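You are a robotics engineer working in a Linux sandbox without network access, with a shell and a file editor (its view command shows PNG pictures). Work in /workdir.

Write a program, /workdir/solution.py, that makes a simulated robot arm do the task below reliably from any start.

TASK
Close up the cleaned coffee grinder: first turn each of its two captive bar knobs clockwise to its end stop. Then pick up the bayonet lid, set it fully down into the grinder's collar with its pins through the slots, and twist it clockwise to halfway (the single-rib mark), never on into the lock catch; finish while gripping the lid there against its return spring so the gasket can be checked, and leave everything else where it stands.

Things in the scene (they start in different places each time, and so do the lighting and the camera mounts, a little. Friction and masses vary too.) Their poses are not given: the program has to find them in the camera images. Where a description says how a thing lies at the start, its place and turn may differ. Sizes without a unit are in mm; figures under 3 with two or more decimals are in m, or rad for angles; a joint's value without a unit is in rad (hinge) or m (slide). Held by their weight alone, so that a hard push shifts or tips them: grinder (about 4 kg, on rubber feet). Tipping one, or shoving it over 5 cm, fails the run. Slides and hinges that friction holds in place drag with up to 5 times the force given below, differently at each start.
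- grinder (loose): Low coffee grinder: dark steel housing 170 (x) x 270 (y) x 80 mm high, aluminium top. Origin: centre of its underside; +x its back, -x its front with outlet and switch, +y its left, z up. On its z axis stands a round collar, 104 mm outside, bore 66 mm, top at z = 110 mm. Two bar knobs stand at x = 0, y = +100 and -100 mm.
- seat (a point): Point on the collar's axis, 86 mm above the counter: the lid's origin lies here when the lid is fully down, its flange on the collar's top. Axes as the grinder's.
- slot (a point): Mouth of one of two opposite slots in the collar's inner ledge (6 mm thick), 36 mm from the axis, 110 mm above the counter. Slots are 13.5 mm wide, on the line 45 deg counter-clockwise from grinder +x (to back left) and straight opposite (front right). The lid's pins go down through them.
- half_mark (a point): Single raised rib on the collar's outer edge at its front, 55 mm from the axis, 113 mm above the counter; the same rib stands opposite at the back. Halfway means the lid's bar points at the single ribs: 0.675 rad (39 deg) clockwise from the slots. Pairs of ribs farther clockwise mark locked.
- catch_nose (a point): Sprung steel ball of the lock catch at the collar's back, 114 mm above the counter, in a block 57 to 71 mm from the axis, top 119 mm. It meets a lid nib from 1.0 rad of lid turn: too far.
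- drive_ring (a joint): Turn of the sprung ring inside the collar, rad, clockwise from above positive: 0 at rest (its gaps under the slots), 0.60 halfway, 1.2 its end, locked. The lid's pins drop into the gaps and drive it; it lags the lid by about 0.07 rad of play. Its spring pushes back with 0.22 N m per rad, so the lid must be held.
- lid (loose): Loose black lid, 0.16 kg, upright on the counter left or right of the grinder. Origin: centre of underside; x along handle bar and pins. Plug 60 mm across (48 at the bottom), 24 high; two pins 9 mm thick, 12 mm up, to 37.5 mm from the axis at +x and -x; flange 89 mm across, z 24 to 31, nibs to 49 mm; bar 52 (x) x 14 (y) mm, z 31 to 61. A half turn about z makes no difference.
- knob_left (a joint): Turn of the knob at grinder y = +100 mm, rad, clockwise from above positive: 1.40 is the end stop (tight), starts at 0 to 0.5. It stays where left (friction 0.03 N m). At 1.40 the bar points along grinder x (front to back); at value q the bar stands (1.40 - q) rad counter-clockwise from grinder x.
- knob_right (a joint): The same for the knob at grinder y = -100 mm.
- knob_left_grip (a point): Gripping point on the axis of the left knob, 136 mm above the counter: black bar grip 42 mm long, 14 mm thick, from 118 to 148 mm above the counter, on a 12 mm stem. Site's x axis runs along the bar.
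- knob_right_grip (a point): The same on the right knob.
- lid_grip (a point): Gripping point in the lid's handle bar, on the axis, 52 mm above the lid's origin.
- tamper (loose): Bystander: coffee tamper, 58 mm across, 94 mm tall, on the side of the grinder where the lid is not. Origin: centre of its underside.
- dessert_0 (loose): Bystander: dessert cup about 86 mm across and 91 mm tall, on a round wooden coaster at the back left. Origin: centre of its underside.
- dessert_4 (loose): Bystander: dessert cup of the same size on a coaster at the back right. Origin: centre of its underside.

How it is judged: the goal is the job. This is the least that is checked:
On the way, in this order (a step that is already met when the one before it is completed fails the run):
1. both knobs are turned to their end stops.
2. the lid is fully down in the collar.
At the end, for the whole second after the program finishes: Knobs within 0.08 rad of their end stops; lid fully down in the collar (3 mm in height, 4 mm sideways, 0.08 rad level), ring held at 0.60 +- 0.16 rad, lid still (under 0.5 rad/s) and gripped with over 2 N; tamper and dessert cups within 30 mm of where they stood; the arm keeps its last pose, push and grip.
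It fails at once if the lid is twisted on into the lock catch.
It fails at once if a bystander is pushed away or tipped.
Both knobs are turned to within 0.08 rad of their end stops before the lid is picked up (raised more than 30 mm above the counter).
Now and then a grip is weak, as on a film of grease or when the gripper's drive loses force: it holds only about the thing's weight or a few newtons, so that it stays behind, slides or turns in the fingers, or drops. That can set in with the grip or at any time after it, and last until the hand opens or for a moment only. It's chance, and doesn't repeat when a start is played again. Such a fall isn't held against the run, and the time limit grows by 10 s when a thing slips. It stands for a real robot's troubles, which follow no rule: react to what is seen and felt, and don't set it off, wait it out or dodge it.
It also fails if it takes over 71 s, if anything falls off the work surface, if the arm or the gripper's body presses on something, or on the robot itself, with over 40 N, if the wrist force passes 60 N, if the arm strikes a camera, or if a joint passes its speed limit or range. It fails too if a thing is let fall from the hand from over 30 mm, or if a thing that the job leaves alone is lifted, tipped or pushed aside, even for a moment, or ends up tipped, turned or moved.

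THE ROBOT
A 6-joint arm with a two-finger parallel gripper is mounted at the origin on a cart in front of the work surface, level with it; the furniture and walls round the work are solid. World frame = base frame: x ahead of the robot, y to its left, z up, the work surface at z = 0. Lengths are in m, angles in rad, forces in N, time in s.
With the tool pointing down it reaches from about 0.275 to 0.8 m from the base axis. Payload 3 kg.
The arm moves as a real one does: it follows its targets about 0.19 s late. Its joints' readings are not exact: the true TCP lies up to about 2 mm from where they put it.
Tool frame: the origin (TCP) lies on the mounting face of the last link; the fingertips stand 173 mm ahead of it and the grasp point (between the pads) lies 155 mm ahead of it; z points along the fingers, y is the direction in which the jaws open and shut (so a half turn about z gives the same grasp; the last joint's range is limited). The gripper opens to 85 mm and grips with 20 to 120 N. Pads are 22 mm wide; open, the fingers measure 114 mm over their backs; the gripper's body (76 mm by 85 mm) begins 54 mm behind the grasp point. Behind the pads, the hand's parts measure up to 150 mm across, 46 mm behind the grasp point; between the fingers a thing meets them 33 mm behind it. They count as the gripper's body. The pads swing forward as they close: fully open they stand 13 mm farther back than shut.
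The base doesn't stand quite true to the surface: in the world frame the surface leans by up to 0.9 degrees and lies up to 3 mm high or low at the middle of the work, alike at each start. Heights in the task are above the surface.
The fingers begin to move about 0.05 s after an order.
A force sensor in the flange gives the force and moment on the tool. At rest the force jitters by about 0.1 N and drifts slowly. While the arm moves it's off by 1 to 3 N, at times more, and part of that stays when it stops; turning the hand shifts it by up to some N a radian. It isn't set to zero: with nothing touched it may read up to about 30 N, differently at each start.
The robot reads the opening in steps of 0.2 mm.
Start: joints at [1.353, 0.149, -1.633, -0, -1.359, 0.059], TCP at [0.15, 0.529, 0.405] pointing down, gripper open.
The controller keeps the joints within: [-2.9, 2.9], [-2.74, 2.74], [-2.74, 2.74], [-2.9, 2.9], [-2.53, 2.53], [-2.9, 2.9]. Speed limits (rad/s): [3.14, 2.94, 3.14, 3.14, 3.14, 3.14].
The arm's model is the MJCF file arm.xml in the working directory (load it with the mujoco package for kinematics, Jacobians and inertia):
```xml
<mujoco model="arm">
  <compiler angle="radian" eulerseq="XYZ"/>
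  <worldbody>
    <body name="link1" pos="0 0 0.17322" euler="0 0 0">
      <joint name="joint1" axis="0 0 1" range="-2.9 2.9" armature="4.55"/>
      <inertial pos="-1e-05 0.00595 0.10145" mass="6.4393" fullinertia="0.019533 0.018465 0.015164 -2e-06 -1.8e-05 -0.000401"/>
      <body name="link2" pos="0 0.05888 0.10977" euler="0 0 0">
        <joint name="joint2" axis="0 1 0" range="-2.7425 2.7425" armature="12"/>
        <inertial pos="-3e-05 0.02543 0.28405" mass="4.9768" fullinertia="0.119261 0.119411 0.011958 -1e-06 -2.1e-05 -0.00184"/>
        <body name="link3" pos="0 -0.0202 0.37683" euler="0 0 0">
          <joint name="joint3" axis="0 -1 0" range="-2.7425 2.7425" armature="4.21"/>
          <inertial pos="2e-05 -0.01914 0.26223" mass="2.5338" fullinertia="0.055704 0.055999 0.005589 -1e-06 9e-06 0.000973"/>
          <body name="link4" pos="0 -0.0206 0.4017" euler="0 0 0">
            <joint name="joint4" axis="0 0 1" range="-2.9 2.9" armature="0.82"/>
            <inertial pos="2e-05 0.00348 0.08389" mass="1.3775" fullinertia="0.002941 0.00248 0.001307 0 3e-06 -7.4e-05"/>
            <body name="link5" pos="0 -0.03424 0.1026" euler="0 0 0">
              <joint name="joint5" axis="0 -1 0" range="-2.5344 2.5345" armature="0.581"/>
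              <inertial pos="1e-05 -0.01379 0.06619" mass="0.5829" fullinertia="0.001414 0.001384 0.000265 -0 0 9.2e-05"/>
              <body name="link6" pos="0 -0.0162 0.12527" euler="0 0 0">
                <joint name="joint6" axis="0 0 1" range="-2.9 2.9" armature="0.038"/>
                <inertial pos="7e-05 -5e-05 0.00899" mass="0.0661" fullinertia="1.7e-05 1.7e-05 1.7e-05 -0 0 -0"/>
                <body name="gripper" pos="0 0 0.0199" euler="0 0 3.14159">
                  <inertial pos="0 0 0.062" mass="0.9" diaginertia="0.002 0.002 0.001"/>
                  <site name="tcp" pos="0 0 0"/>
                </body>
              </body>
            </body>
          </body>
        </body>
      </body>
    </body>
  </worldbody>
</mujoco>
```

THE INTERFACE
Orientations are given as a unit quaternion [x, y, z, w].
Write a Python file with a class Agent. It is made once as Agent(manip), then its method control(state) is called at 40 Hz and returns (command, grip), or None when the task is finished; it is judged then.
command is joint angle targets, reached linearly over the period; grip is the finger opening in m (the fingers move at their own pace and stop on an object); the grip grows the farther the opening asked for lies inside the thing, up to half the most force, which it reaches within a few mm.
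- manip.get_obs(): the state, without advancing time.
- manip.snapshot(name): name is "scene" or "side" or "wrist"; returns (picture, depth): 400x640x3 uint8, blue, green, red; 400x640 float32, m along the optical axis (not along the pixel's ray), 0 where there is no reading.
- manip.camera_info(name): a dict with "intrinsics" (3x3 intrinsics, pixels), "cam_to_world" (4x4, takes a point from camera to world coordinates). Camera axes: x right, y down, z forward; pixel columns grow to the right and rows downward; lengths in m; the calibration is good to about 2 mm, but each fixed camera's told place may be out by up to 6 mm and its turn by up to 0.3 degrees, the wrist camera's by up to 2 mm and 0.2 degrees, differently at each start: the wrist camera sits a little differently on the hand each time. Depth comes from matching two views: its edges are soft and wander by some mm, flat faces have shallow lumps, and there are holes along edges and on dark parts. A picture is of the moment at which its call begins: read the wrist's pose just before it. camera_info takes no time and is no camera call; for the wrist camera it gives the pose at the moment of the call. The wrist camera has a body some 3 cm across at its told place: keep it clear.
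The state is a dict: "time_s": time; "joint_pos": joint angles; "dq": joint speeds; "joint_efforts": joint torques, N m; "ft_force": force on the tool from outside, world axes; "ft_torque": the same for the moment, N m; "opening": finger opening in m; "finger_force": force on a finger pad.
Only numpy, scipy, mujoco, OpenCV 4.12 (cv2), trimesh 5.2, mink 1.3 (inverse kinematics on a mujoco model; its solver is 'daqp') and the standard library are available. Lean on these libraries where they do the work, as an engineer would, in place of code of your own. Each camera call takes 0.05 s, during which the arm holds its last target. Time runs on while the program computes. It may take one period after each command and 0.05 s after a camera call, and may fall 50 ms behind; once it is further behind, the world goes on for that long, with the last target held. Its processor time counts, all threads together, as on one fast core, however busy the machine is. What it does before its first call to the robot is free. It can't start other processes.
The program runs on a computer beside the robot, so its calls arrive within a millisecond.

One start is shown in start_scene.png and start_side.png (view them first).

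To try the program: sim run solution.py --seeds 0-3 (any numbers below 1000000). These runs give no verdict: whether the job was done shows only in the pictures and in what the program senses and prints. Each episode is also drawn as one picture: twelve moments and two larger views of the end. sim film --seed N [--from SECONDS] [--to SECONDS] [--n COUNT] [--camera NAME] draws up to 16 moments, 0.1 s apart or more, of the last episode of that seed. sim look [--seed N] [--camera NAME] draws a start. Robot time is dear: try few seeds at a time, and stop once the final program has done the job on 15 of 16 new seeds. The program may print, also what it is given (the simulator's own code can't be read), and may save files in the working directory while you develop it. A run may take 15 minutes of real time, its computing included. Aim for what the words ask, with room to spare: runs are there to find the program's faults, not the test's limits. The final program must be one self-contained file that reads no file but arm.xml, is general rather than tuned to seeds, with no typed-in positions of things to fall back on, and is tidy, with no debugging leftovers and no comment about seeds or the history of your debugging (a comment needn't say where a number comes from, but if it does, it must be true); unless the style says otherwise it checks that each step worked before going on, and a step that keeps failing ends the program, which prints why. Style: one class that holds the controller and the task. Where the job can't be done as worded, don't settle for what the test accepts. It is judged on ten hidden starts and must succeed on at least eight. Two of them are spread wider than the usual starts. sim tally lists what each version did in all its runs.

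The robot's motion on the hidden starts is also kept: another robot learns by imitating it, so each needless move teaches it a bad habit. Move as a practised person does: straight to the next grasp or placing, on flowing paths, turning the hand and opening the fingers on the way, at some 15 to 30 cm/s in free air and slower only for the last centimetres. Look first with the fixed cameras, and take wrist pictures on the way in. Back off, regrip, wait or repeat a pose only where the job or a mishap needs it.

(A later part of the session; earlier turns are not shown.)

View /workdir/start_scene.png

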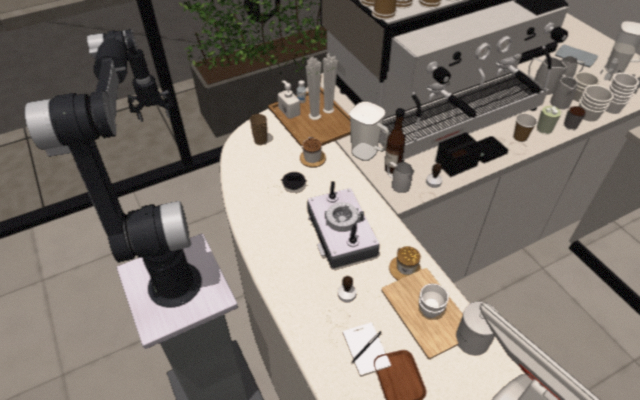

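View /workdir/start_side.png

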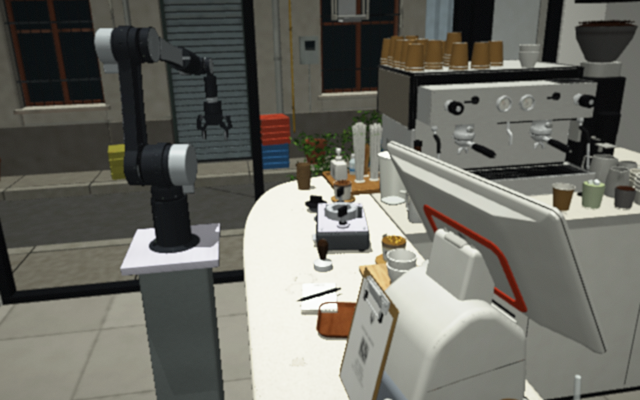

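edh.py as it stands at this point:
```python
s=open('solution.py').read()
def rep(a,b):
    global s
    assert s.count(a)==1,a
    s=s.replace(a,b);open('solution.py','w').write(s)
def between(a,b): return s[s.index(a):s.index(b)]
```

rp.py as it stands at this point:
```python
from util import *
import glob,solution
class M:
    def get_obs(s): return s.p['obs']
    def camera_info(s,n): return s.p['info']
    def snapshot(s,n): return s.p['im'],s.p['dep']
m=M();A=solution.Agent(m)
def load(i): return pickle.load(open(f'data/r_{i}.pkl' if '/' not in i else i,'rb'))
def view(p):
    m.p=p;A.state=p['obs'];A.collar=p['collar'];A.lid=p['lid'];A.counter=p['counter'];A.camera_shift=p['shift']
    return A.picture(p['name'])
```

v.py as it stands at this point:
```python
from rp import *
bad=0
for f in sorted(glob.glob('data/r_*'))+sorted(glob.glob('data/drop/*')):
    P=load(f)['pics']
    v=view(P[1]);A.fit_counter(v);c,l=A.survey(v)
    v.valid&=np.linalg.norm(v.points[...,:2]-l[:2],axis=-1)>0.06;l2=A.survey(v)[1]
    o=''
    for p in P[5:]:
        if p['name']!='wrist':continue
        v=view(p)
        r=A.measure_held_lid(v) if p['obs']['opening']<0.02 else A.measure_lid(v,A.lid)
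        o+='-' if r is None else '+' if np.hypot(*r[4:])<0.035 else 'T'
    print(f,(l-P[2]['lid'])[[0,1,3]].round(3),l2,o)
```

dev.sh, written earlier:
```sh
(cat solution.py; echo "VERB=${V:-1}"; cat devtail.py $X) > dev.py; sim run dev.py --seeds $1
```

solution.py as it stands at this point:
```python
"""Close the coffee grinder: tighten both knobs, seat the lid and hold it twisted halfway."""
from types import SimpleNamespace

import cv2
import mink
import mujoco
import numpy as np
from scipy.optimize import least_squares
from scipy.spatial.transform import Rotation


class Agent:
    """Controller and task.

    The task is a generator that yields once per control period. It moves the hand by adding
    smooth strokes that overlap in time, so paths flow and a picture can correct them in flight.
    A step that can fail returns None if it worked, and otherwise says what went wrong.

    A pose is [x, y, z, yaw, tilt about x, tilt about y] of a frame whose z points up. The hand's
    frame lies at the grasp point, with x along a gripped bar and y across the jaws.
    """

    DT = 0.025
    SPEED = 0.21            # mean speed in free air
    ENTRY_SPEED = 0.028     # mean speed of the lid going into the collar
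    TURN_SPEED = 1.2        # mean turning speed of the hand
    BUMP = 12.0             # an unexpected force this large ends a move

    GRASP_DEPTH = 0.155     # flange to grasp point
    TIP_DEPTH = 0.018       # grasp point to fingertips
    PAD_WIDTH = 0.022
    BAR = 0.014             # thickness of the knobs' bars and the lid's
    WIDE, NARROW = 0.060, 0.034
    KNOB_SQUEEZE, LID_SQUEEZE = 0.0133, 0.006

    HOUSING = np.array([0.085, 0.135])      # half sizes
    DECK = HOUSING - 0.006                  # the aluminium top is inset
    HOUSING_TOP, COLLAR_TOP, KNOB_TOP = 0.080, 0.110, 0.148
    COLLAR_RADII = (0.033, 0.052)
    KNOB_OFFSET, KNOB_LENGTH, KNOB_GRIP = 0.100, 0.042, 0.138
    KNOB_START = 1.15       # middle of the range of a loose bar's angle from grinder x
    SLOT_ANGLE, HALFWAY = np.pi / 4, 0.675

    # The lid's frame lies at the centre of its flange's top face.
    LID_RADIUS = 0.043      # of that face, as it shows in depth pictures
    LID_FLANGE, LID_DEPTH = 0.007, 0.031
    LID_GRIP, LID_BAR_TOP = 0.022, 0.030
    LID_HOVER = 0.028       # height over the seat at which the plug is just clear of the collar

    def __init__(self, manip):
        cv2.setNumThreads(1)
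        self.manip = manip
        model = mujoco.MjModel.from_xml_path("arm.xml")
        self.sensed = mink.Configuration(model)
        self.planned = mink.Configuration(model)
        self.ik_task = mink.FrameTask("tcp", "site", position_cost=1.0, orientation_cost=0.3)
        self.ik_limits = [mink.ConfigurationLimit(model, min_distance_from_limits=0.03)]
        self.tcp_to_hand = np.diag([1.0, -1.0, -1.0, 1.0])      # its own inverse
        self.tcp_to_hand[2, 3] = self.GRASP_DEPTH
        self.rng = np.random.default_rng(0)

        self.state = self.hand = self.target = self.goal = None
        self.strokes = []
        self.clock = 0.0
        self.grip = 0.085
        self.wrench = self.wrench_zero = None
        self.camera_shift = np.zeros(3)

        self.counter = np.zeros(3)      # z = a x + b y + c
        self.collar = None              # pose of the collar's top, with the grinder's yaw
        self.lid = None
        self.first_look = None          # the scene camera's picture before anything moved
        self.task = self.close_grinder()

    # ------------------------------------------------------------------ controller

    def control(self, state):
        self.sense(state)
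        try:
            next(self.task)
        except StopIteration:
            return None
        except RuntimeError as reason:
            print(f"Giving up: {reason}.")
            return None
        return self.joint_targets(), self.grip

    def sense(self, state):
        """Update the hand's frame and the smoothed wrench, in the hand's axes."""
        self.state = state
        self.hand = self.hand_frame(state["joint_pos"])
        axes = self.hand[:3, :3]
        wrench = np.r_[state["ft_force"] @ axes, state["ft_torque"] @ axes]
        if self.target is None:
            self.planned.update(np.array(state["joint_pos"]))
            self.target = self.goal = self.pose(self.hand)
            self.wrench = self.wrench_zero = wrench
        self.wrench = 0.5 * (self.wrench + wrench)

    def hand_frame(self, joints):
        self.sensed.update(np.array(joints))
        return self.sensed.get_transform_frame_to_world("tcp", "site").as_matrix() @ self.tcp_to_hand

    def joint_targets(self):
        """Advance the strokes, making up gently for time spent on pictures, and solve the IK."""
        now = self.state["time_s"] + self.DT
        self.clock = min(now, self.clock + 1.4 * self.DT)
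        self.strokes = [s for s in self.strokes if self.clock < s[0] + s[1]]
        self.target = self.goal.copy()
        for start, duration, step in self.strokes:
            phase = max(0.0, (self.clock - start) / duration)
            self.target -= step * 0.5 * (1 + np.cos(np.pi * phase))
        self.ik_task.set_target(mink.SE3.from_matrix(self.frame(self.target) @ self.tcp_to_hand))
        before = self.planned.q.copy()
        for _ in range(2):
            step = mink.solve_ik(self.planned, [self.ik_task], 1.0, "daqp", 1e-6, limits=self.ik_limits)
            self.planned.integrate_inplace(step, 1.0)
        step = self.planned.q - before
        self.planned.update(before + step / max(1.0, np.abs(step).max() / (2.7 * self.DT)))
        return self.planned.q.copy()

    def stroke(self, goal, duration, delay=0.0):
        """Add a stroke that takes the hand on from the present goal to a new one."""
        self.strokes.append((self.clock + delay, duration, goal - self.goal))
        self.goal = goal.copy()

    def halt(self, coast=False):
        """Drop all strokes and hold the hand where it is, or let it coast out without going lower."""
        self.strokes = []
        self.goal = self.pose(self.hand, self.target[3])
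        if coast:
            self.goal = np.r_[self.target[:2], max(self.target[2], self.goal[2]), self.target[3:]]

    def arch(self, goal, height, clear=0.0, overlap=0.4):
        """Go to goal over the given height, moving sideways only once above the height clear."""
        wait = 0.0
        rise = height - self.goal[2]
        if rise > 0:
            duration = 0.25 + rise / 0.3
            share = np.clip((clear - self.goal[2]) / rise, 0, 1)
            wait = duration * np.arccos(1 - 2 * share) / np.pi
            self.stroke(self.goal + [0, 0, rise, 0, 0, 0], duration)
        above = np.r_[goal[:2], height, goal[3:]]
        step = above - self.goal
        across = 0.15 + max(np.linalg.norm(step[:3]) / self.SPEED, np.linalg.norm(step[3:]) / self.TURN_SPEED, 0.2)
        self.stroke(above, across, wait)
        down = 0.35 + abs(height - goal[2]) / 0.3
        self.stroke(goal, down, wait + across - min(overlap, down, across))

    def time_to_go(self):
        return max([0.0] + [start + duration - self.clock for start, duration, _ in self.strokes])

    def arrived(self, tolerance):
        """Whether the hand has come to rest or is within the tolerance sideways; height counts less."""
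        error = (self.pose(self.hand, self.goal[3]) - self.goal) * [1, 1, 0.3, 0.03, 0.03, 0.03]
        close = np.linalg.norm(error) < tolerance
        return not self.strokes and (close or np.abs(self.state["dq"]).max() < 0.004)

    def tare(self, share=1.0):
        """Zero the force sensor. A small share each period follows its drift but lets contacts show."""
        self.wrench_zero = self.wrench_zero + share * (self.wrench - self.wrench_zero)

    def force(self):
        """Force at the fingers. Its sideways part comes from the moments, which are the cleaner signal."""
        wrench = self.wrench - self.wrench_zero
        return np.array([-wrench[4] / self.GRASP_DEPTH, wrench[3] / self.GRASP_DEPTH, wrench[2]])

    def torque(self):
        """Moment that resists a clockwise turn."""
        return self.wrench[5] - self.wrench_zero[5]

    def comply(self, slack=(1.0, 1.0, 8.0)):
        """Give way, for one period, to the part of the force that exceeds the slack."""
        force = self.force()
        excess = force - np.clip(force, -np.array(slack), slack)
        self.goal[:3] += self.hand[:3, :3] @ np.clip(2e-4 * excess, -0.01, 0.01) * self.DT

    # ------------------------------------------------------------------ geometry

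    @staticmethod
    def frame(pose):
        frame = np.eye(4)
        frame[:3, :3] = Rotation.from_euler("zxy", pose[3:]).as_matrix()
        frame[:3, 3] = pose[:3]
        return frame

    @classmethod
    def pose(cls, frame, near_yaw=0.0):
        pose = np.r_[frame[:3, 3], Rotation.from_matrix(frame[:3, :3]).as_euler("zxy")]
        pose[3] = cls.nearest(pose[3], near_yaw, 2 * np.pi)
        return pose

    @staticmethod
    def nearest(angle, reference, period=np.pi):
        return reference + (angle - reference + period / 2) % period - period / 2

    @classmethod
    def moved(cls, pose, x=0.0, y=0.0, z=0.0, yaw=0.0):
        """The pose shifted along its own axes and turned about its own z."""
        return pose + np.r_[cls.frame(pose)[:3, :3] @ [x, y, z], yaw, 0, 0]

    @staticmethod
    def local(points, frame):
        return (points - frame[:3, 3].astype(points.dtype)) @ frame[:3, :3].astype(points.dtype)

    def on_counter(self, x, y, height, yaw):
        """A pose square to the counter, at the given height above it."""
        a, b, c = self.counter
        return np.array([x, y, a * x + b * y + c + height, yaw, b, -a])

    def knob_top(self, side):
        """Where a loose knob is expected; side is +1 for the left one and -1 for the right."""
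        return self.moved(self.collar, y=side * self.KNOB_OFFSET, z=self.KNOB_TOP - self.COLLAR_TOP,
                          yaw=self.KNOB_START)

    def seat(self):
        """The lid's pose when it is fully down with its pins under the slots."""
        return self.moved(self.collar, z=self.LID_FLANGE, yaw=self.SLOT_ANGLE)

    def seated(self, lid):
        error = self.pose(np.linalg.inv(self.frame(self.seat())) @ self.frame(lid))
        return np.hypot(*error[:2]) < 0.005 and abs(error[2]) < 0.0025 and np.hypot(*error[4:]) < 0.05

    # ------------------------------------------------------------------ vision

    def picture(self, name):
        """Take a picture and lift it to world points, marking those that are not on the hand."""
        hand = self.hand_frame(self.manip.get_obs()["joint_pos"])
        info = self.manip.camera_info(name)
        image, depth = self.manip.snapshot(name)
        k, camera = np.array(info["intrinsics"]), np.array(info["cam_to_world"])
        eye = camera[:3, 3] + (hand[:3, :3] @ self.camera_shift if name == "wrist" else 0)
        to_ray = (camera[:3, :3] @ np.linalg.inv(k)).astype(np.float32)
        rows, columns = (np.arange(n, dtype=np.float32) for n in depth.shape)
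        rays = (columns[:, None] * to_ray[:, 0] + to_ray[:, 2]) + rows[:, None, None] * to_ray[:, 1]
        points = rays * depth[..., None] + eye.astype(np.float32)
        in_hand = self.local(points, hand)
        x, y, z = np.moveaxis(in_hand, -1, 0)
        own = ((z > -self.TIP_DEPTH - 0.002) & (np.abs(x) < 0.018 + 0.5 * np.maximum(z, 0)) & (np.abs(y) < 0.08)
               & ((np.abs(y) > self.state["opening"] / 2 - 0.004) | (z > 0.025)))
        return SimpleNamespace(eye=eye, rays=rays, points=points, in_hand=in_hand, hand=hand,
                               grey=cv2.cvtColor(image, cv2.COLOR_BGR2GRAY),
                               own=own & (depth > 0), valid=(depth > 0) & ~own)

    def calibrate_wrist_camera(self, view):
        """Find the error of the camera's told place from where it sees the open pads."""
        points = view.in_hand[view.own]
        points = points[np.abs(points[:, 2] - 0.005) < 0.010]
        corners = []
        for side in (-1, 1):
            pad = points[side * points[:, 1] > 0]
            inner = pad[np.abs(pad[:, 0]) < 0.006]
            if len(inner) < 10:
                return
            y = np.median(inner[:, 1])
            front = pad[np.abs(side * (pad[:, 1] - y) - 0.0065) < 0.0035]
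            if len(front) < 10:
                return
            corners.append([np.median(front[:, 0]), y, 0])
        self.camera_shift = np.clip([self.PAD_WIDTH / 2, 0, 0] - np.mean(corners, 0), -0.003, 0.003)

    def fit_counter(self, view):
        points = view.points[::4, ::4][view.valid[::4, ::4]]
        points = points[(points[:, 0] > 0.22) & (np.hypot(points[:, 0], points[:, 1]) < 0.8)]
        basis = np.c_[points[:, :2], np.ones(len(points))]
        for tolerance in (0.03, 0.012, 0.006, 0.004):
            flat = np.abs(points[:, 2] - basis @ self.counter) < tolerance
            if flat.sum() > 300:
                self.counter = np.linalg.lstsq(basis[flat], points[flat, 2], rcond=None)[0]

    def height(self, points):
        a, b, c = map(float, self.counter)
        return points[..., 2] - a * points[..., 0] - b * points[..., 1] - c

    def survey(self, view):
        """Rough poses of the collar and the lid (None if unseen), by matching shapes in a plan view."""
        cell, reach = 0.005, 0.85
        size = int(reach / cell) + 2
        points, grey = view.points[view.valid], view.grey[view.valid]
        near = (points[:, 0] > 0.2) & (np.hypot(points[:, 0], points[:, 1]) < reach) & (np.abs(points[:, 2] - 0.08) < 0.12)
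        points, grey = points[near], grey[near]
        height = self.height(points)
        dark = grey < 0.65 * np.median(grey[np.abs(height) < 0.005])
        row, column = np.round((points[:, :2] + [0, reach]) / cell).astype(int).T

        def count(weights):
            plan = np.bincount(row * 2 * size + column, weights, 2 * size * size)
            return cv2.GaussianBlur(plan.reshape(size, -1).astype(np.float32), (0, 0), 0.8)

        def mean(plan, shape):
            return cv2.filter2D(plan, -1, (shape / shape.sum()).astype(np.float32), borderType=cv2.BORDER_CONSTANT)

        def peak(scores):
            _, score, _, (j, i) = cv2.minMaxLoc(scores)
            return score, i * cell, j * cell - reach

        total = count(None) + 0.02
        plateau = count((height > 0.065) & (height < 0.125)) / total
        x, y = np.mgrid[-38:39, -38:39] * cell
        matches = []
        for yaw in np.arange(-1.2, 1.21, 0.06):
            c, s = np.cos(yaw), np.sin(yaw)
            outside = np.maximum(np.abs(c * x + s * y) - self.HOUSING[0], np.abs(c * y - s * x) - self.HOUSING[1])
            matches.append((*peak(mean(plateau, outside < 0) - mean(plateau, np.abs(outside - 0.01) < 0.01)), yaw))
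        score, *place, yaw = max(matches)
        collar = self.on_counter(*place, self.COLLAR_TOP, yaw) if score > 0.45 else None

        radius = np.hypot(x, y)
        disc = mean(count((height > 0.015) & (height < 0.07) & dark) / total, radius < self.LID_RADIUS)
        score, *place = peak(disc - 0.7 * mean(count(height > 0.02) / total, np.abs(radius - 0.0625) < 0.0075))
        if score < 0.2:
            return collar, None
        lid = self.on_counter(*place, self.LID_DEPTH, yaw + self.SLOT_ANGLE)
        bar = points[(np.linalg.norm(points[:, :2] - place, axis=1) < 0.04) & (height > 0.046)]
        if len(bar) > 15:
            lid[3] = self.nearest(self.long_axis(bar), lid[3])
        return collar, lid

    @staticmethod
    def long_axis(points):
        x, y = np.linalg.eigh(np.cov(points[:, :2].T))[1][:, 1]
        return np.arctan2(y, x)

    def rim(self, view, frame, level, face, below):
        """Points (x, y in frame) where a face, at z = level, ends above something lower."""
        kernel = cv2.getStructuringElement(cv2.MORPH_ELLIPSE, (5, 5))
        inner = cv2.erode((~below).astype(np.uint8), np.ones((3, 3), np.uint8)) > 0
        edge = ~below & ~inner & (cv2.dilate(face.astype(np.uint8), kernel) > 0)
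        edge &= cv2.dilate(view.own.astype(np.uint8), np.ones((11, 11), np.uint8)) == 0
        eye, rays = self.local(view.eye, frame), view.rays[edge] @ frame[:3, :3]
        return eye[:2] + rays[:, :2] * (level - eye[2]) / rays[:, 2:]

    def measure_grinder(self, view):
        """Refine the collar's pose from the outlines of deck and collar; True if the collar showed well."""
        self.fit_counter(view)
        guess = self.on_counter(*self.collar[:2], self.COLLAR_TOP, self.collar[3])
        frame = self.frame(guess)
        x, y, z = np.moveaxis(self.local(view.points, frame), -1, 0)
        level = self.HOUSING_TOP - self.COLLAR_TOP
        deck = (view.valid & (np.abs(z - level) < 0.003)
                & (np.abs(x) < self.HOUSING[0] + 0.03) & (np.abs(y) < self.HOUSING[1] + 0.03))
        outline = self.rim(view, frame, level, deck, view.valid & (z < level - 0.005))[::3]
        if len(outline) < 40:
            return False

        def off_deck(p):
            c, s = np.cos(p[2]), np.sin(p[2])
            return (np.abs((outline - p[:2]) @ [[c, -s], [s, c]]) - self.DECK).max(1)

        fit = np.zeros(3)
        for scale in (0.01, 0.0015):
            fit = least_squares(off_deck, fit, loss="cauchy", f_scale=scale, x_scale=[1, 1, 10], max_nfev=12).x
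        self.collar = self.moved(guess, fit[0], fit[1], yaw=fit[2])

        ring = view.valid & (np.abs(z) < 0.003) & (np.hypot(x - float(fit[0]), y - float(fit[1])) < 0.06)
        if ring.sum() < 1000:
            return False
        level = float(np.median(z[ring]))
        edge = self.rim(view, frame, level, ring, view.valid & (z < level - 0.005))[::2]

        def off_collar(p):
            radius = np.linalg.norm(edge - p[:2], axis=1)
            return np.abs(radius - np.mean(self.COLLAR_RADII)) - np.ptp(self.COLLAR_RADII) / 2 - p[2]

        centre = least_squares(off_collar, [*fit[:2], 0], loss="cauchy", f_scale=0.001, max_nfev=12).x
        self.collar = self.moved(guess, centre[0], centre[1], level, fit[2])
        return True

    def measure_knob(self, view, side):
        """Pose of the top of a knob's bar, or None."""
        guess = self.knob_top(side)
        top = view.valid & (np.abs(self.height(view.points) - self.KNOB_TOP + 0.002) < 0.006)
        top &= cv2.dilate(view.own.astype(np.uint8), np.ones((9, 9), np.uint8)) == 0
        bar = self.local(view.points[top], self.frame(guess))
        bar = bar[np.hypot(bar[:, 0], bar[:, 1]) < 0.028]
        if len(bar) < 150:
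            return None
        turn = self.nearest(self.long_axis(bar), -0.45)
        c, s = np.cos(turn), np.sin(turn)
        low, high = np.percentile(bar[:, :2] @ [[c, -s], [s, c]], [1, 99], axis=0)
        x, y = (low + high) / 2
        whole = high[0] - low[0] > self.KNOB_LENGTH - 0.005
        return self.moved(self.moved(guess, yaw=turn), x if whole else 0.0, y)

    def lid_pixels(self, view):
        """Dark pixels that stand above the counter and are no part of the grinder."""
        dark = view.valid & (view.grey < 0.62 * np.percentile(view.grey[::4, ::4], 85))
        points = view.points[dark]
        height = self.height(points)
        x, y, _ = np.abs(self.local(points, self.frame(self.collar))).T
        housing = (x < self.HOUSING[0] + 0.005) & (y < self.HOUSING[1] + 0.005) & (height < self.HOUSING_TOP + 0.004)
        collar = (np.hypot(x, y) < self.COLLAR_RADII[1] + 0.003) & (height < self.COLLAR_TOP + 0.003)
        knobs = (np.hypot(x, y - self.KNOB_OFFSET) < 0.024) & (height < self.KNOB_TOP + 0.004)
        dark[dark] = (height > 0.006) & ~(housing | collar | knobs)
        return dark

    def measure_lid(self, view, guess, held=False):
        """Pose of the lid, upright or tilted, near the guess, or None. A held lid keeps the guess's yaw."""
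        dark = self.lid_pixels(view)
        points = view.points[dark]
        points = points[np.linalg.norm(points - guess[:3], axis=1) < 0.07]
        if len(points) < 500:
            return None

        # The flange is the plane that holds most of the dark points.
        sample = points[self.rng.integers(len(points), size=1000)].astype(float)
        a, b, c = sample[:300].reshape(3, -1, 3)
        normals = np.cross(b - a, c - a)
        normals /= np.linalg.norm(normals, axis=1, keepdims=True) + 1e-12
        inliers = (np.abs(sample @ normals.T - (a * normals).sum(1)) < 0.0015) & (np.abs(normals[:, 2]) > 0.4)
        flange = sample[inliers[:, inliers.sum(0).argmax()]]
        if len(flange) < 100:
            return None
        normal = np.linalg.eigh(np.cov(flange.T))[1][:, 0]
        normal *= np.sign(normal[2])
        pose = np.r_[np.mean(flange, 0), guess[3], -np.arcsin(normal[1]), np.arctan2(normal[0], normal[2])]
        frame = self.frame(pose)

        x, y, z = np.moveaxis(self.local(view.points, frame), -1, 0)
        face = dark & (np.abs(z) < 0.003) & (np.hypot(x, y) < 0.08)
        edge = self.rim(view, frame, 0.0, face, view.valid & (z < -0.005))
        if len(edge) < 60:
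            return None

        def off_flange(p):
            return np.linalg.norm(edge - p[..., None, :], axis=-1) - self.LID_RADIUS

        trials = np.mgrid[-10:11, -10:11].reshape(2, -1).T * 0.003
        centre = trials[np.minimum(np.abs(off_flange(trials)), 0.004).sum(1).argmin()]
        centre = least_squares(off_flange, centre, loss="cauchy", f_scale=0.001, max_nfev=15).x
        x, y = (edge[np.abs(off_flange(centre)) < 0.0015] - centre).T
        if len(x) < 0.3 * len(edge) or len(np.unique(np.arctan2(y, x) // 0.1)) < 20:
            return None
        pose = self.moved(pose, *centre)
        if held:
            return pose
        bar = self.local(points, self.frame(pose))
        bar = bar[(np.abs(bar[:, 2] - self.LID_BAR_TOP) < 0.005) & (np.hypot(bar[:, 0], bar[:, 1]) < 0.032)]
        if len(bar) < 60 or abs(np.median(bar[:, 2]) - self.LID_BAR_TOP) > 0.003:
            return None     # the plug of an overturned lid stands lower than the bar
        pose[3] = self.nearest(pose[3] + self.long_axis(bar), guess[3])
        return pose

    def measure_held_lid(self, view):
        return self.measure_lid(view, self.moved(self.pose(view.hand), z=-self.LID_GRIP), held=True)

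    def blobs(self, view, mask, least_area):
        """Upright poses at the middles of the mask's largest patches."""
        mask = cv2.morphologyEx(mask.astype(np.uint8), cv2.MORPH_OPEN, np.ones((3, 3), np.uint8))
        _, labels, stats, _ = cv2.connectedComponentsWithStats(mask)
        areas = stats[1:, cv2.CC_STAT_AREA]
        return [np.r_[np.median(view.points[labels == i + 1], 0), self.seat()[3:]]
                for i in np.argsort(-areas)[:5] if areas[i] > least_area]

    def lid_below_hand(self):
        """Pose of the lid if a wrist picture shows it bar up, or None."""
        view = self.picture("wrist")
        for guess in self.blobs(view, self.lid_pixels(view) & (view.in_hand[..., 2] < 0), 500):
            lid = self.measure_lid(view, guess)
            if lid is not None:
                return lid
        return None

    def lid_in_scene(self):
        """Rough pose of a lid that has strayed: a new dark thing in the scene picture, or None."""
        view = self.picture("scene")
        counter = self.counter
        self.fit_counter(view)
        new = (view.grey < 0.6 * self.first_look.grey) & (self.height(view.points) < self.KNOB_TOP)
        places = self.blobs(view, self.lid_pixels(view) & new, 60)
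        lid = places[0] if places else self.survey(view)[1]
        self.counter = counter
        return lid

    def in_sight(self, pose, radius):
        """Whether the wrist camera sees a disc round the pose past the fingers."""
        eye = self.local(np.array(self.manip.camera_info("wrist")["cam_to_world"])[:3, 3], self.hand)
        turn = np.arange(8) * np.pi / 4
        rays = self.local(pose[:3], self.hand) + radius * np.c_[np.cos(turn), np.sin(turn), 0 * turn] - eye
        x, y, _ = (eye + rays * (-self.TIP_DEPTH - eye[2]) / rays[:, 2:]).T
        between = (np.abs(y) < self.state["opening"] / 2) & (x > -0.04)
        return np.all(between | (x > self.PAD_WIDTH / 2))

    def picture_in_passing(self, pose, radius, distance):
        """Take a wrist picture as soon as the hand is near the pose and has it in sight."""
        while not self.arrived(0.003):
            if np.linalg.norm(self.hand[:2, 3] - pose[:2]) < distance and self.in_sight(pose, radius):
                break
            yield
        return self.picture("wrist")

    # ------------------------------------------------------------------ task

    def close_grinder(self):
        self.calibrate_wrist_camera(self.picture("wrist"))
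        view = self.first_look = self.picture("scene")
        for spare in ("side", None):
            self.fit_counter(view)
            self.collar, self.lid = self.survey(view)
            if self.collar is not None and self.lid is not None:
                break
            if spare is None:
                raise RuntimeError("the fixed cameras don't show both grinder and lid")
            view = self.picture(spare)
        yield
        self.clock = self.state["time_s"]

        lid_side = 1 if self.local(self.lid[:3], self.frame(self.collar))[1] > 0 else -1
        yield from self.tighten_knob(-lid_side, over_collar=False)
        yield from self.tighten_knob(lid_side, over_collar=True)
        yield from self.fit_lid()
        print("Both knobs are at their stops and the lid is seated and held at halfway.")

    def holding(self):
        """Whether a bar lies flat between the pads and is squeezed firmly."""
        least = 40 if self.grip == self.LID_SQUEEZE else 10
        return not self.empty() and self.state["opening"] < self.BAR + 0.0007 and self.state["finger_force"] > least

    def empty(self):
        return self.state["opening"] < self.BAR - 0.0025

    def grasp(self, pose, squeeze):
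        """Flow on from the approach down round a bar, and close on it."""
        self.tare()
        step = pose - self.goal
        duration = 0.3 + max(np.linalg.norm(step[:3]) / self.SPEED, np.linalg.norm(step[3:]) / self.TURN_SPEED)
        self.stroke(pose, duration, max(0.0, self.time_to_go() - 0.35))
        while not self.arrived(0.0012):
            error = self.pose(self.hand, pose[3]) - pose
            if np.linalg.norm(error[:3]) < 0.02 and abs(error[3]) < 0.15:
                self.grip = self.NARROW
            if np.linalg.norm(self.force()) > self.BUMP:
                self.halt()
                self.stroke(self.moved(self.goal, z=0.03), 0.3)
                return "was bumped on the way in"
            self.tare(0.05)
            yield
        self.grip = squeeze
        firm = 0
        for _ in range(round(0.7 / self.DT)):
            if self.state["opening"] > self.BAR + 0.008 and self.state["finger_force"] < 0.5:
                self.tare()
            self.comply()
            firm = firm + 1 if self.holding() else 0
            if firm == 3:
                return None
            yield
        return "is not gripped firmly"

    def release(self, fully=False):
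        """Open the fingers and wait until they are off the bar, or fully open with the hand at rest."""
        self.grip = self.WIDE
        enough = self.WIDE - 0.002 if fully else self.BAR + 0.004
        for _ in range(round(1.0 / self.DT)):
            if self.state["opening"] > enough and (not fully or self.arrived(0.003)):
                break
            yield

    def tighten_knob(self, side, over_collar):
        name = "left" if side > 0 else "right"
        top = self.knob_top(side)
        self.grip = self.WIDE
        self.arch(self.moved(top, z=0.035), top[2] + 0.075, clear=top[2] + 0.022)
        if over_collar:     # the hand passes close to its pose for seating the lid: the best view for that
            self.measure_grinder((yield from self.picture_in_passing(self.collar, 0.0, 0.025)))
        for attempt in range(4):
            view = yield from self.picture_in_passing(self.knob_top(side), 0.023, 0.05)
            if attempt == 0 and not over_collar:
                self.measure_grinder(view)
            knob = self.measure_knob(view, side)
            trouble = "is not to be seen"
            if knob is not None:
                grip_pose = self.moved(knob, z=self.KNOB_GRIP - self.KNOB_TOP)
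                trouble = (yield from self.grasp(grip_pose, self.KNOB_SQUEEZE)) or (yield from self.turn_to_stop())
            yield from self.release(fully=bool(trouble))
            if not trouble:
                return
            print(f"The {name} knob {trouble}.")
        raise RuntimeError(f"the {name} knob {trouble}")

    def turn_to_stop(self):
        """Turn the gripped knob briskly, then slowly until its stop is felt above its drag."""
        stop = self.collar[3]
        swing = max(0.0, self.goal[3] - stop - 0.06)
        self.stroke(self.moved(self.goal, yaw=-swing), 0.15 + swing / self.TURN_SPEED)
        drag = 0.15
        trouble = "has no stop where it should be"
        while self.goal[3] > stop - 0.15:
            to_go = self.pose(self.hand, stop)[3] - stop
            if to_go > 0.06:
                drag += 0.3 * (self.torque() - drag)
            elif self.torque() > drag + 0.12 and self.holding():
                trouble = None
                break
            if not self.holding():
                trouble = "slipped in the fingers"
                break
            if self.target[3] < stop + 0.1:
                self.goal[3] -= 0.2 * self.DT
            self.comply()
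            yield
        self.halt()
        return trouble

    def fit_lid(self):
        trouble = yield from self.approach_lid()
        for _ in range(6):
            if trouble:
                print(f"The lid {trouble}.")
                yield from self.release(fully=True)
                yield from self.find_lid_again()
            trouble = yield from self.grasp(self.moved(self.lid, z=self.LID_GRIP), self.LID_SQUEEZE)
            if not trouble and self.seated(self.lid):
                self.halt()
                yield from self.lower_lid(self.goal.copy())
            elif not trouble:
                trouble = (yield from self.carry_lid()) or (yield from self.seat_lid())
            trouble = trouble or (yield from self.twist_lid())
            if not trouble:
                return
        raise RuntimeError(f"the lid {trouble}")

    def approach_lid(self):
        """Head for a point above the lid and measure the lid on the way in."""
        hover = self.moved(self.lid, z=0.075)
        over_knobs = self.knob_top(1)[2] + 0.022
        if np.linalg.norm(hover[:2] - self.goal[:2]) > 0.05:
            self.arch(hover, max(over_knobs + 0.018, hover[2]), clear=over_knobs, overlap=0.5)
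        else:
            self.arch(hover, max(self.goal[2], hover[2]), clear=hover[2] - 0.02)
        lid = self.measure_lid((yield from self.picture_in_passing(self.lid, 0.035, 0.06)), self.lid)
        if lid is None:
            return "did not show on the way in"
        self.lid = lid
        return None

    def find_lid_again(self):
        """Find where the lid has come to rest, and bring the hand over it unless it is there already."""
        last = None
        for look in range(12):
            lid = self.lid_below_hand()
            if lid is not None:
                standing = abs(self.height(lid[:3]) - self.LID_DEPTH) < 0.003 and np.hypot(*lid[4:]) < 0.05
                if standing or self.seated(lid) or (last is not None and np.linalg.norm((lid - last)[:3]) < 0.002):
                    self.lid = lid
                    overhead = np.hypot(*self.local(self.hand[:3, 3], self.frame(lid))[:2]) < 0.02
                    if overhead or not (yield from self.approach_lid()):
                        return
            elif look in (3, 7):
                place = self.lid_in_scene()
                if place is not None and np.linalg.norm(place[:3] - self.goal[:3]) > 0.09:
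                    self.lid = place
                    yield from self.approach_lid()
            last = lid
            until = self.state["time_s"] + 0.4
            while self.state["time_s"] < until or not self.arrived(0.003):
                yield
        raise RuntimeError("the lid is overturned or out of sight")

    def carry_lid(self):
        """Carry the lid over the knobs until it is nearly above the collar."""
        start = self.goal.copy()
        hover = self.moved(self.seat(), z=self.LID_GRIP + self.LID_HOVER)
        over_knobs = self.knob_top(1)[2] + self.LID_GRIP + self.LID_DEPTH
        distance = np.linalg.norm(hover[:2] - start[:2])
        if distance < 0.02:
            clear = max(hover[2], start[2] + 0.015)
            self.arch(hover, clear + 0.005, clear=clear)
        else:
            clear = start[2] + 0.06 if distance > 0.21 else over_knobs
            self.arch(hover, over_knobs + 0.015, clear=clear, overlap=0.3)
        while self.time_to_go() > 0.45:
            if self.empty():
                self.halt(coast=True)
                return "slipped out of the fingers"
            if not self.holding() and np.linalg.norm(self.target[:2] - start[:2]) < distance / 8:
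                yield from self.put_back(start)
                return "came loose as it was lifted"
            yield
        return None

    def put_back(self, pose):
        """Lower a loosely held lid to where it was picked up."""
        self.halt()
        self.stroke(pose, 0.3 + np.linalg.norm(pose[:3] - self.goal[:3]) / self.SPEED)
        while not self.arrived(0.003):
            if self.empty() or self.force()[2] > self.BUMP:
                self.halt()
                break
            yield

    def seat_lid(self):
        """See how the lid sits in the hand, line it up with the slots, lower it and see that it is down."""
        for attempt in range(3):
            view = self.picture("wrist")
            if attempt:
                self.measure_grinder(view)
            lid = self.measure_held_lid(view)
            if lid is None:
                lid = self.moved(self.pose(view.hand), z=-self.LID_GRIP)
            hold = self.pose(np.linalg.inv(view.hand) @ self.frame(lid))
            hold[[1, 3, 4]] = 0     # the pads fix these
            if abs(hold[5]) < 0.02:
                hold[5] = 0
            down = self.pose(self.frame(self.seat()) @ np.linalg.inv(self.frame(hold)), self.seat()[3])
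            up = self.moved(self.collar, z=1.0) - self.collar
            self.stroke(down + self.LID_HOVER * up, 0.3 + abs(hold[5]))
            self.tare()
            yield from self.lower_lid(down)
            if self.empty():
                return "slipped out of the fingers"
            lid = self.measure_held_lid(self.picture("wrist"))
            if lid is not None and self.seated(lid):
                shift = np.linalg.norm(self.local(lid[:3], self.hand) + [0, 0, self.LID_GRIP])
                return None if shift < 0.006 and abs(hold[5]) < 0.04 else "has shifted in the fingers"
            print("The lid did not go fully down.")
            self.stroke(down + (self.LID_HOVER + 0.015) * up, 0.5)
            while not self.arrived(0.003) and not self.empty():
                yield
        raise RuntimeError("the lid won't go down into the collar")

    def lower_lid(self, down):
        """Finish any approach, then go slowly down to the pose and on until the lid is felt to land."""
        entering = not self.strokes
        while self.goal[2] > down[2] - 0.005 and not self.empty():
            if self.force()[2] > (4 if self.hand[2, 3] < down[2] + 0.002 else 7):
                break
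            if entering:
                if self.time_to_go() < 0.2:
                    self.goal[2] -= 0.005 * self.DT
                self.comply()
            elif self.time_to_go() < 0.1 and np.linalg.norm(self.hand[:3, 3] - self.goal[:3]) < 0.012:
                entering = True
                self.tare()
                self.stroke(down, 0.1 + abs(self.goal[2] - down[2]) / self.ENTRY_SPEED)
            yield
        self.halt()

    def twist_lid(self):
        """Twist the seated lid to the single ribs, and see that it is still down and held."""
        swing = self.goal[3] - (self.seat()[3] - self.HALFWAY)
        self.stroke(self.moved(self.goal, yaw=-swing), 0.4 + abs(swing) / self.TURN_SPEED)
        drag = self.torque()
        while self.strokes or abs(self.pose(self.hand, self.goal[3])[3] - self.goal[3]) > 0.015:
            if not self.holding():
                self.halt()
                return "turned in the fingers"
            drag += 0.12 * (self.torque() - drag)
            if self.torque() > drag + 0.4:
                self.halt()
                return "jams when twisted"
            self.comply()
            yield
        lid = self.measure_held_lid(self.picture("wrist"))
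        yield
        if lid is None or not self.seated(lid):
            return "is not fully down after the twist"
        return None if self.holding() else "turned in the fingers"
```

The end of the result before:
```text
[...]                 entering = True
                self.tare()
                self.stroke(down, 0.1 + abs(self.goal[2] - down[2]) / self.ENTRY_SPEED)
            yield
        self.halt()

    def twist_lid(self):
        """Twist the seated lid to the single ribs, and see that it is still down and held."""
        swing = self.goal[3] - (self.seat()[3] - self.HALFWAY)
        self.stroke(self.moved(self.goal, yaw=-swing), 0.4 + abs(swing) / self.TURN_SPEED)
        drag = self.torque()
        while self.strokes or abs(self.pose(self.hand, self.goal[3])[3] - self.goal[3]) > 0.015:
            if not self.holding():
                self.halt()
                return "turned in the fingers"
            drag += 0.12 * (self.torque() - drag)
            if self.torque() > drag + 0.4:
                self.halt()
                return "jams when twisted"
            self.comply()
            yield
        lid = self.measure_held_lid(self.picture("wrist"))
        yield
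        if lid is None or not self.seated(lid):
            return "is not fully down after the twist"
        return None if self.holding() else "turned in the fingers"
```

```bash
cd /workdir; python - <<'E'
from edh import *
rep('''        score, *place = peak(disc - 0.7 * mean(count(height > 0.02) / total, np.abs(radius - 0.0625) < 0.0075))
''','''        crowded = mean(count(height > 0.02) / total, np.abs(radius - 0.0625) < 0.0075)
        score, *place = peak(disc - 0.7 * crowded - mean(plateau, radius < self.LID_RADIUS))
''')
rep("True if the collar showed well.","False if it doesn't show.")
rep('''        if ring.sum() < 1000:
            return False
''','''        if ring.sum() < 1000:
            return True
''')
rep('''        if over_collar:     # the hand passes close to its pose for seating the lid: the best view for that
            self.measure_grinder(''','''        located = False
        if over_collar:     # the hand passes close to its pose for seating the lid: the best view for that
            located = self.measure_grinder(''')
rep('''        for attempt in range(4):
''','''        for _ in range(4):
''')
rep('''            if attempt == 0 and not over_collar:
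                self.measure_grinder(view)
            knob = self.measure_knob(view, side)
''','''            located = located or self.measure_grinder(view)
            knob = self.measure_knob(view, side) if located else None
''')
rep("if np.linalg.norm(error[:3]) < 0.02 and abs(error[3]) < 0.15:","if np.linalg.norm(error[:2]) < 0.007 and abs(error[2]) < 0.05 and abs(error[3]) < 0.15:")
rep('''    def comply(self, slack=(1.0, 1.0, 8.0)):
        """Give way, for one period, to the part of the force that exceeds the slack."""
        force = self.force()
        excess = force - np.clip(force, -np.array(slack), slack)
''','''    def comply(self):
        """Give way, for one period, to sideways force and to more than a light push along the fingers."""
        force, slack = self.force(), np.array([1.0, 1.0, 8.0])
        excess = force - np.clip(force, -slack, slack)
''')
rep('''        while self.strokes or abs(self.pose(self.hand, self.goal[3])[3] - self.goal[3]) > 0.015:
''','''        deadline = self.clock + self.time_to_go() + 2.0
        while self.strokes or abs(self.pose(self.hand, self.goal[3])[3] - self.goal[3]) > 0.015:
''')
rep("if self.torque() > drag + 0.4:","if self.torque() > drag + 0.4 or self.clock > deadline:")
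E
sed 's/        if score < 0.2:/        print(round(score,2),end=" ")\n&/' solution.py > /tmp/solution.py
cat > v.py <<'E'
import sys;sys.path.insert(0,'/tmp')
from rp import *
for f in sorted(glob.glob('data/r_*')):
    P=load(f)['pics']
    v=view(P[1]);A.fit_counter(v);c,l=A.survey(v)
    v.valid&=np.linalg.norm(v.points[...,:2]-l[:2],axis=-1)>0.06;l2=A.survey(v)[1];print(abs(l-P[2]['lid'])[:2].max().round(3),end=' | ')
E
python v.py; rm /tmp/solution.py; echo; X=x2.py V=0 bash dev.sh 5,10 | grep -v drawn;  sim run solution.py --seeds 100-107
```

```text
0.82 0.47 0.005 | 0.8 0.66 0.0 | 0.7 0.45 0.005 | 0.87 0.54 0.0 | 0.8 0.39 0.0 | 0.87 0.56 0.0 | 0.72 0.38 0.0 | 0.84 0.47 0.005 | 0.85 0.4 0.005 | 0.78 0.57 0.005 | 0.78 0.5 0.005 | 0.85 0.53 0.0 | 0.72 0.32 0.0 | 0.84 0.38 0.0 | 0.71 0.6 0.0 | 0.89 0.44 0.0 | 0.85 0.42 0.005 | 0.84 0.53 0.005 | 0.74 0.37 0.0 | 0.81 0.6 0.005 | 0.89 0.52 0.005 | 0.84 0.46 0.0 | 0.88 0.61 0.0 | 0.75 0.53 0.0 | 0.81 0.43 0.0 | 0.83 0.4 0.0 | 0.88 0.55 0.0 | 0.87 0.5 0.005 | 
seed 5: ran (22.54 s, 0.17 s of it while the program computed)
  peaks (forces smoothed over 0.04 s; joint_speed as a share of its limit): {'wrist_N': 26.92, 'joint_speed': 0.5}
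  printed:
    INJECT knob 5.0417
    5.12 turn_to_stop slipped in the fingers rel [ 0.0009 -0.0993  0.0288  0.4722] F [ 5.7 -9.3  8.6] T -0.15 op 0.0150 ff 2
    The right knob slipped in the fingers.
    7.04 turn_to_stop None rel [-0.0001 -0.1004  0.027  -0.0113] F [0.5 3.5 6.6] T 0.08 op 0.0138 ff 23
    11.32 turn_to_stop None rel [ 0.0002  0.1003  0.0284 -0.0166] F [ 12.6 -14.1  11.7] T -0.20 op 0.0138 ff 24
       held [  0.5  -0.1 -22.6   0.   -0.3   2. ] [  23.4   45.1   73.2 -153.1    3.3    1.7]
       held [  1.3  -0.2 -22.7   0.   -0.8   2.2] [ 0.8 -0.2  0.   0.1 -0.7  2.4]
    17.44 seat_lid None rel [-0.0004 -0.0004  0.0297  0.7855] F [-0.4  0.8  4.3] T 0.00 op 0.0130 ff 60
    INJECT twist 18.2167
    18.29 twist_lid turned in the fingers rel [-0.0002 -0.0004  0.0294  0.2627] F [3.1 1.4 6.9] T -0.13 op 0.0148 ff 0
    The lid turned in the fingers.
       held [  1.    0.1 -21.9  -0.1   1.5  -3.7] [   0.2   -1.3   -0.1 -661.7   -8.    -0.5]
    21.19 twist_lid None rel [-0.     -0.0006  0.0288  0.1191] F [0.1 3.3 8.2] T -0.09 op 0.0130 ff 62
    Both knobs are at their stops and the lid is seated and held at halfway.
    data/r_470_243.pkl [-0.0008 -0.      0.    ]
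seed 10: ran (18.0 s, 0.17 s of it while the program computed)
  peaks (forces smoothed over 0.04 s; joint_speed as a share of its limit): {'wrist_N': 15.58, 'joint_speed': 0.61}
  printed:
    6.10 turn_to_stop None rel [ 0.0013  0.0977  0.0292 -0.0185] F [ 2.6 -5.5 13.9] T -0.36 op 0.0138 ff 24
    10.28 turn_to_stop None rel [-0.0006 -0.1012  0.0291 -0.019 ] F [ 8.5 -4.3 13. ] T -0.56 op 0.0138 ff 24
       held [  0.5  -0.1 -22.7   0.    0.4   4. ] [ -51.5  -40.6   74.1 -194.8    1.2   -0.1]
    INJECT drop 13.85
    14.05 seat_lid slipped out of the fingers rel [ 0.0018 -0.0039  0.0798  0.7712] F [-0.2  0.2  0.7] T 0.13 op 0.0091 ff 0
    The lid slipped out of the fingers.
       held [  0.8  -0.  -23.2  -0.    1.6  -6.1] [  -0.7   -2.8    0.4 -661.7    0.4   -5.8]
    16.65 twist_lid None rel [ 0.0008 -0.0026  0.0305  0.1177] F [-0.3  5.5  5.5] T -0.24 op 0.0130 ff 61
    Both knobs are at their stops and the lid is seated and held at halfway.
    data/r_640_395.pkl [ 0.0019 -0.0017  0.    ]
2 run
seed 100: ran (19.47 s, 0.17 s of it while the program computed)
  peaks (forces smoothed over 0.04 s; joint_speed as a share of its limit): {'wrist_N': 24.36, 'joint_speed': 0.48}
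  printed:
    Both knobs are at their stops and the lid is seated and held at halfway.
seed 101: ran (19.07 s, 0.19 s of it while the program computed)
  peaks (forces smoothed over 0.04 s; joint_speed as a share of its limit): {'wrist_N': 27.45, 'joint_speed': 0.61}
  printed:
    Both knobs are at their stops and the lid is seated and held at halfway.
seed 102: ran (18.56 s, 0.18 s of it while the program computed)
  peaks (forces smoothed over 0.04 s; joint_speed as a share of its limit): {'wrist_N': 15.71, 'joint_speed': 0.65}
  printed:
    Both knobs are at their stops and the lid is seated and held at halfway.
seed 103: ran (18.07 s, 0.17 s of it while the program computed)
  peaks (forces smoothed over 0.04 s; joint_speed as a share of its limit): {'wrist_N': 23.8, 'joint_speed': 0.47}
  printed:
    Both knobs are at their stops and the lid is seated and held at halfway.
seed 104: ran (18.37 s, 0.17 s of it while the program computed)
  peaks (forces smoothed over 0.04 s; joint_speed as a share of its limit): {'wrist_N': 22.16, 'joint_speed': 0.49}
  printed:
    Both knobs are at their stops and the lid is seated and held at halfway.
seed 105: ran (19.67 s, 0.19 s of it while the program computed)
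  peaks (forces smoothed over 0.04 s; joint_speed as a share of its limit): {'wrist_N': 13.43, 'joint_speed': 0.49}
  printed:
    Both knobs are at their stops and the lid is seated and held at halfway.
seed 106: ran (18.14 s, 0.17 s of it while the program computed)
  peaks (forces smoothed over 0.04 s; joint_speed as a share of its limit): {'wrist_N': 14.35, 'joint_speed': 0.49}
  printed:
    Both knobs are at their stops and the lid is seated and held at halfway.
seed 107: ran (22.76 s, 0.18 s of it while the program computed)
  peaks (forces smoothed over 0.04 s; joint_speed as a share of its limit): {'wrist_N': 16.66, 'joint_speed': 0.5}
  printed:
    The lid came loose as it was lifted.
    Both knobs are at their stops and the lid is seated and held at halfway.
seed 100 drawn, picture: /workdir/pics/film_67_100.png
seed 101 drawn, picture: /workdir/pics/film_67_101.png
seed 102 drawn, picture: /workdir/pics/film_67_102.png
seed 103 drawn, picture: /workdir/pics/film_67_103.png
seed 104 drawn, picture: /workdir/pics/film_67_104.png
seed 105 drawn, picture: /workdir/pics/film_67_105.png
seed 106 drawn, picture: /workdir/pics/film_67_106.png
seed 107 drawn, picture: /workdir/pics/film_67_107.png
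8 run
```

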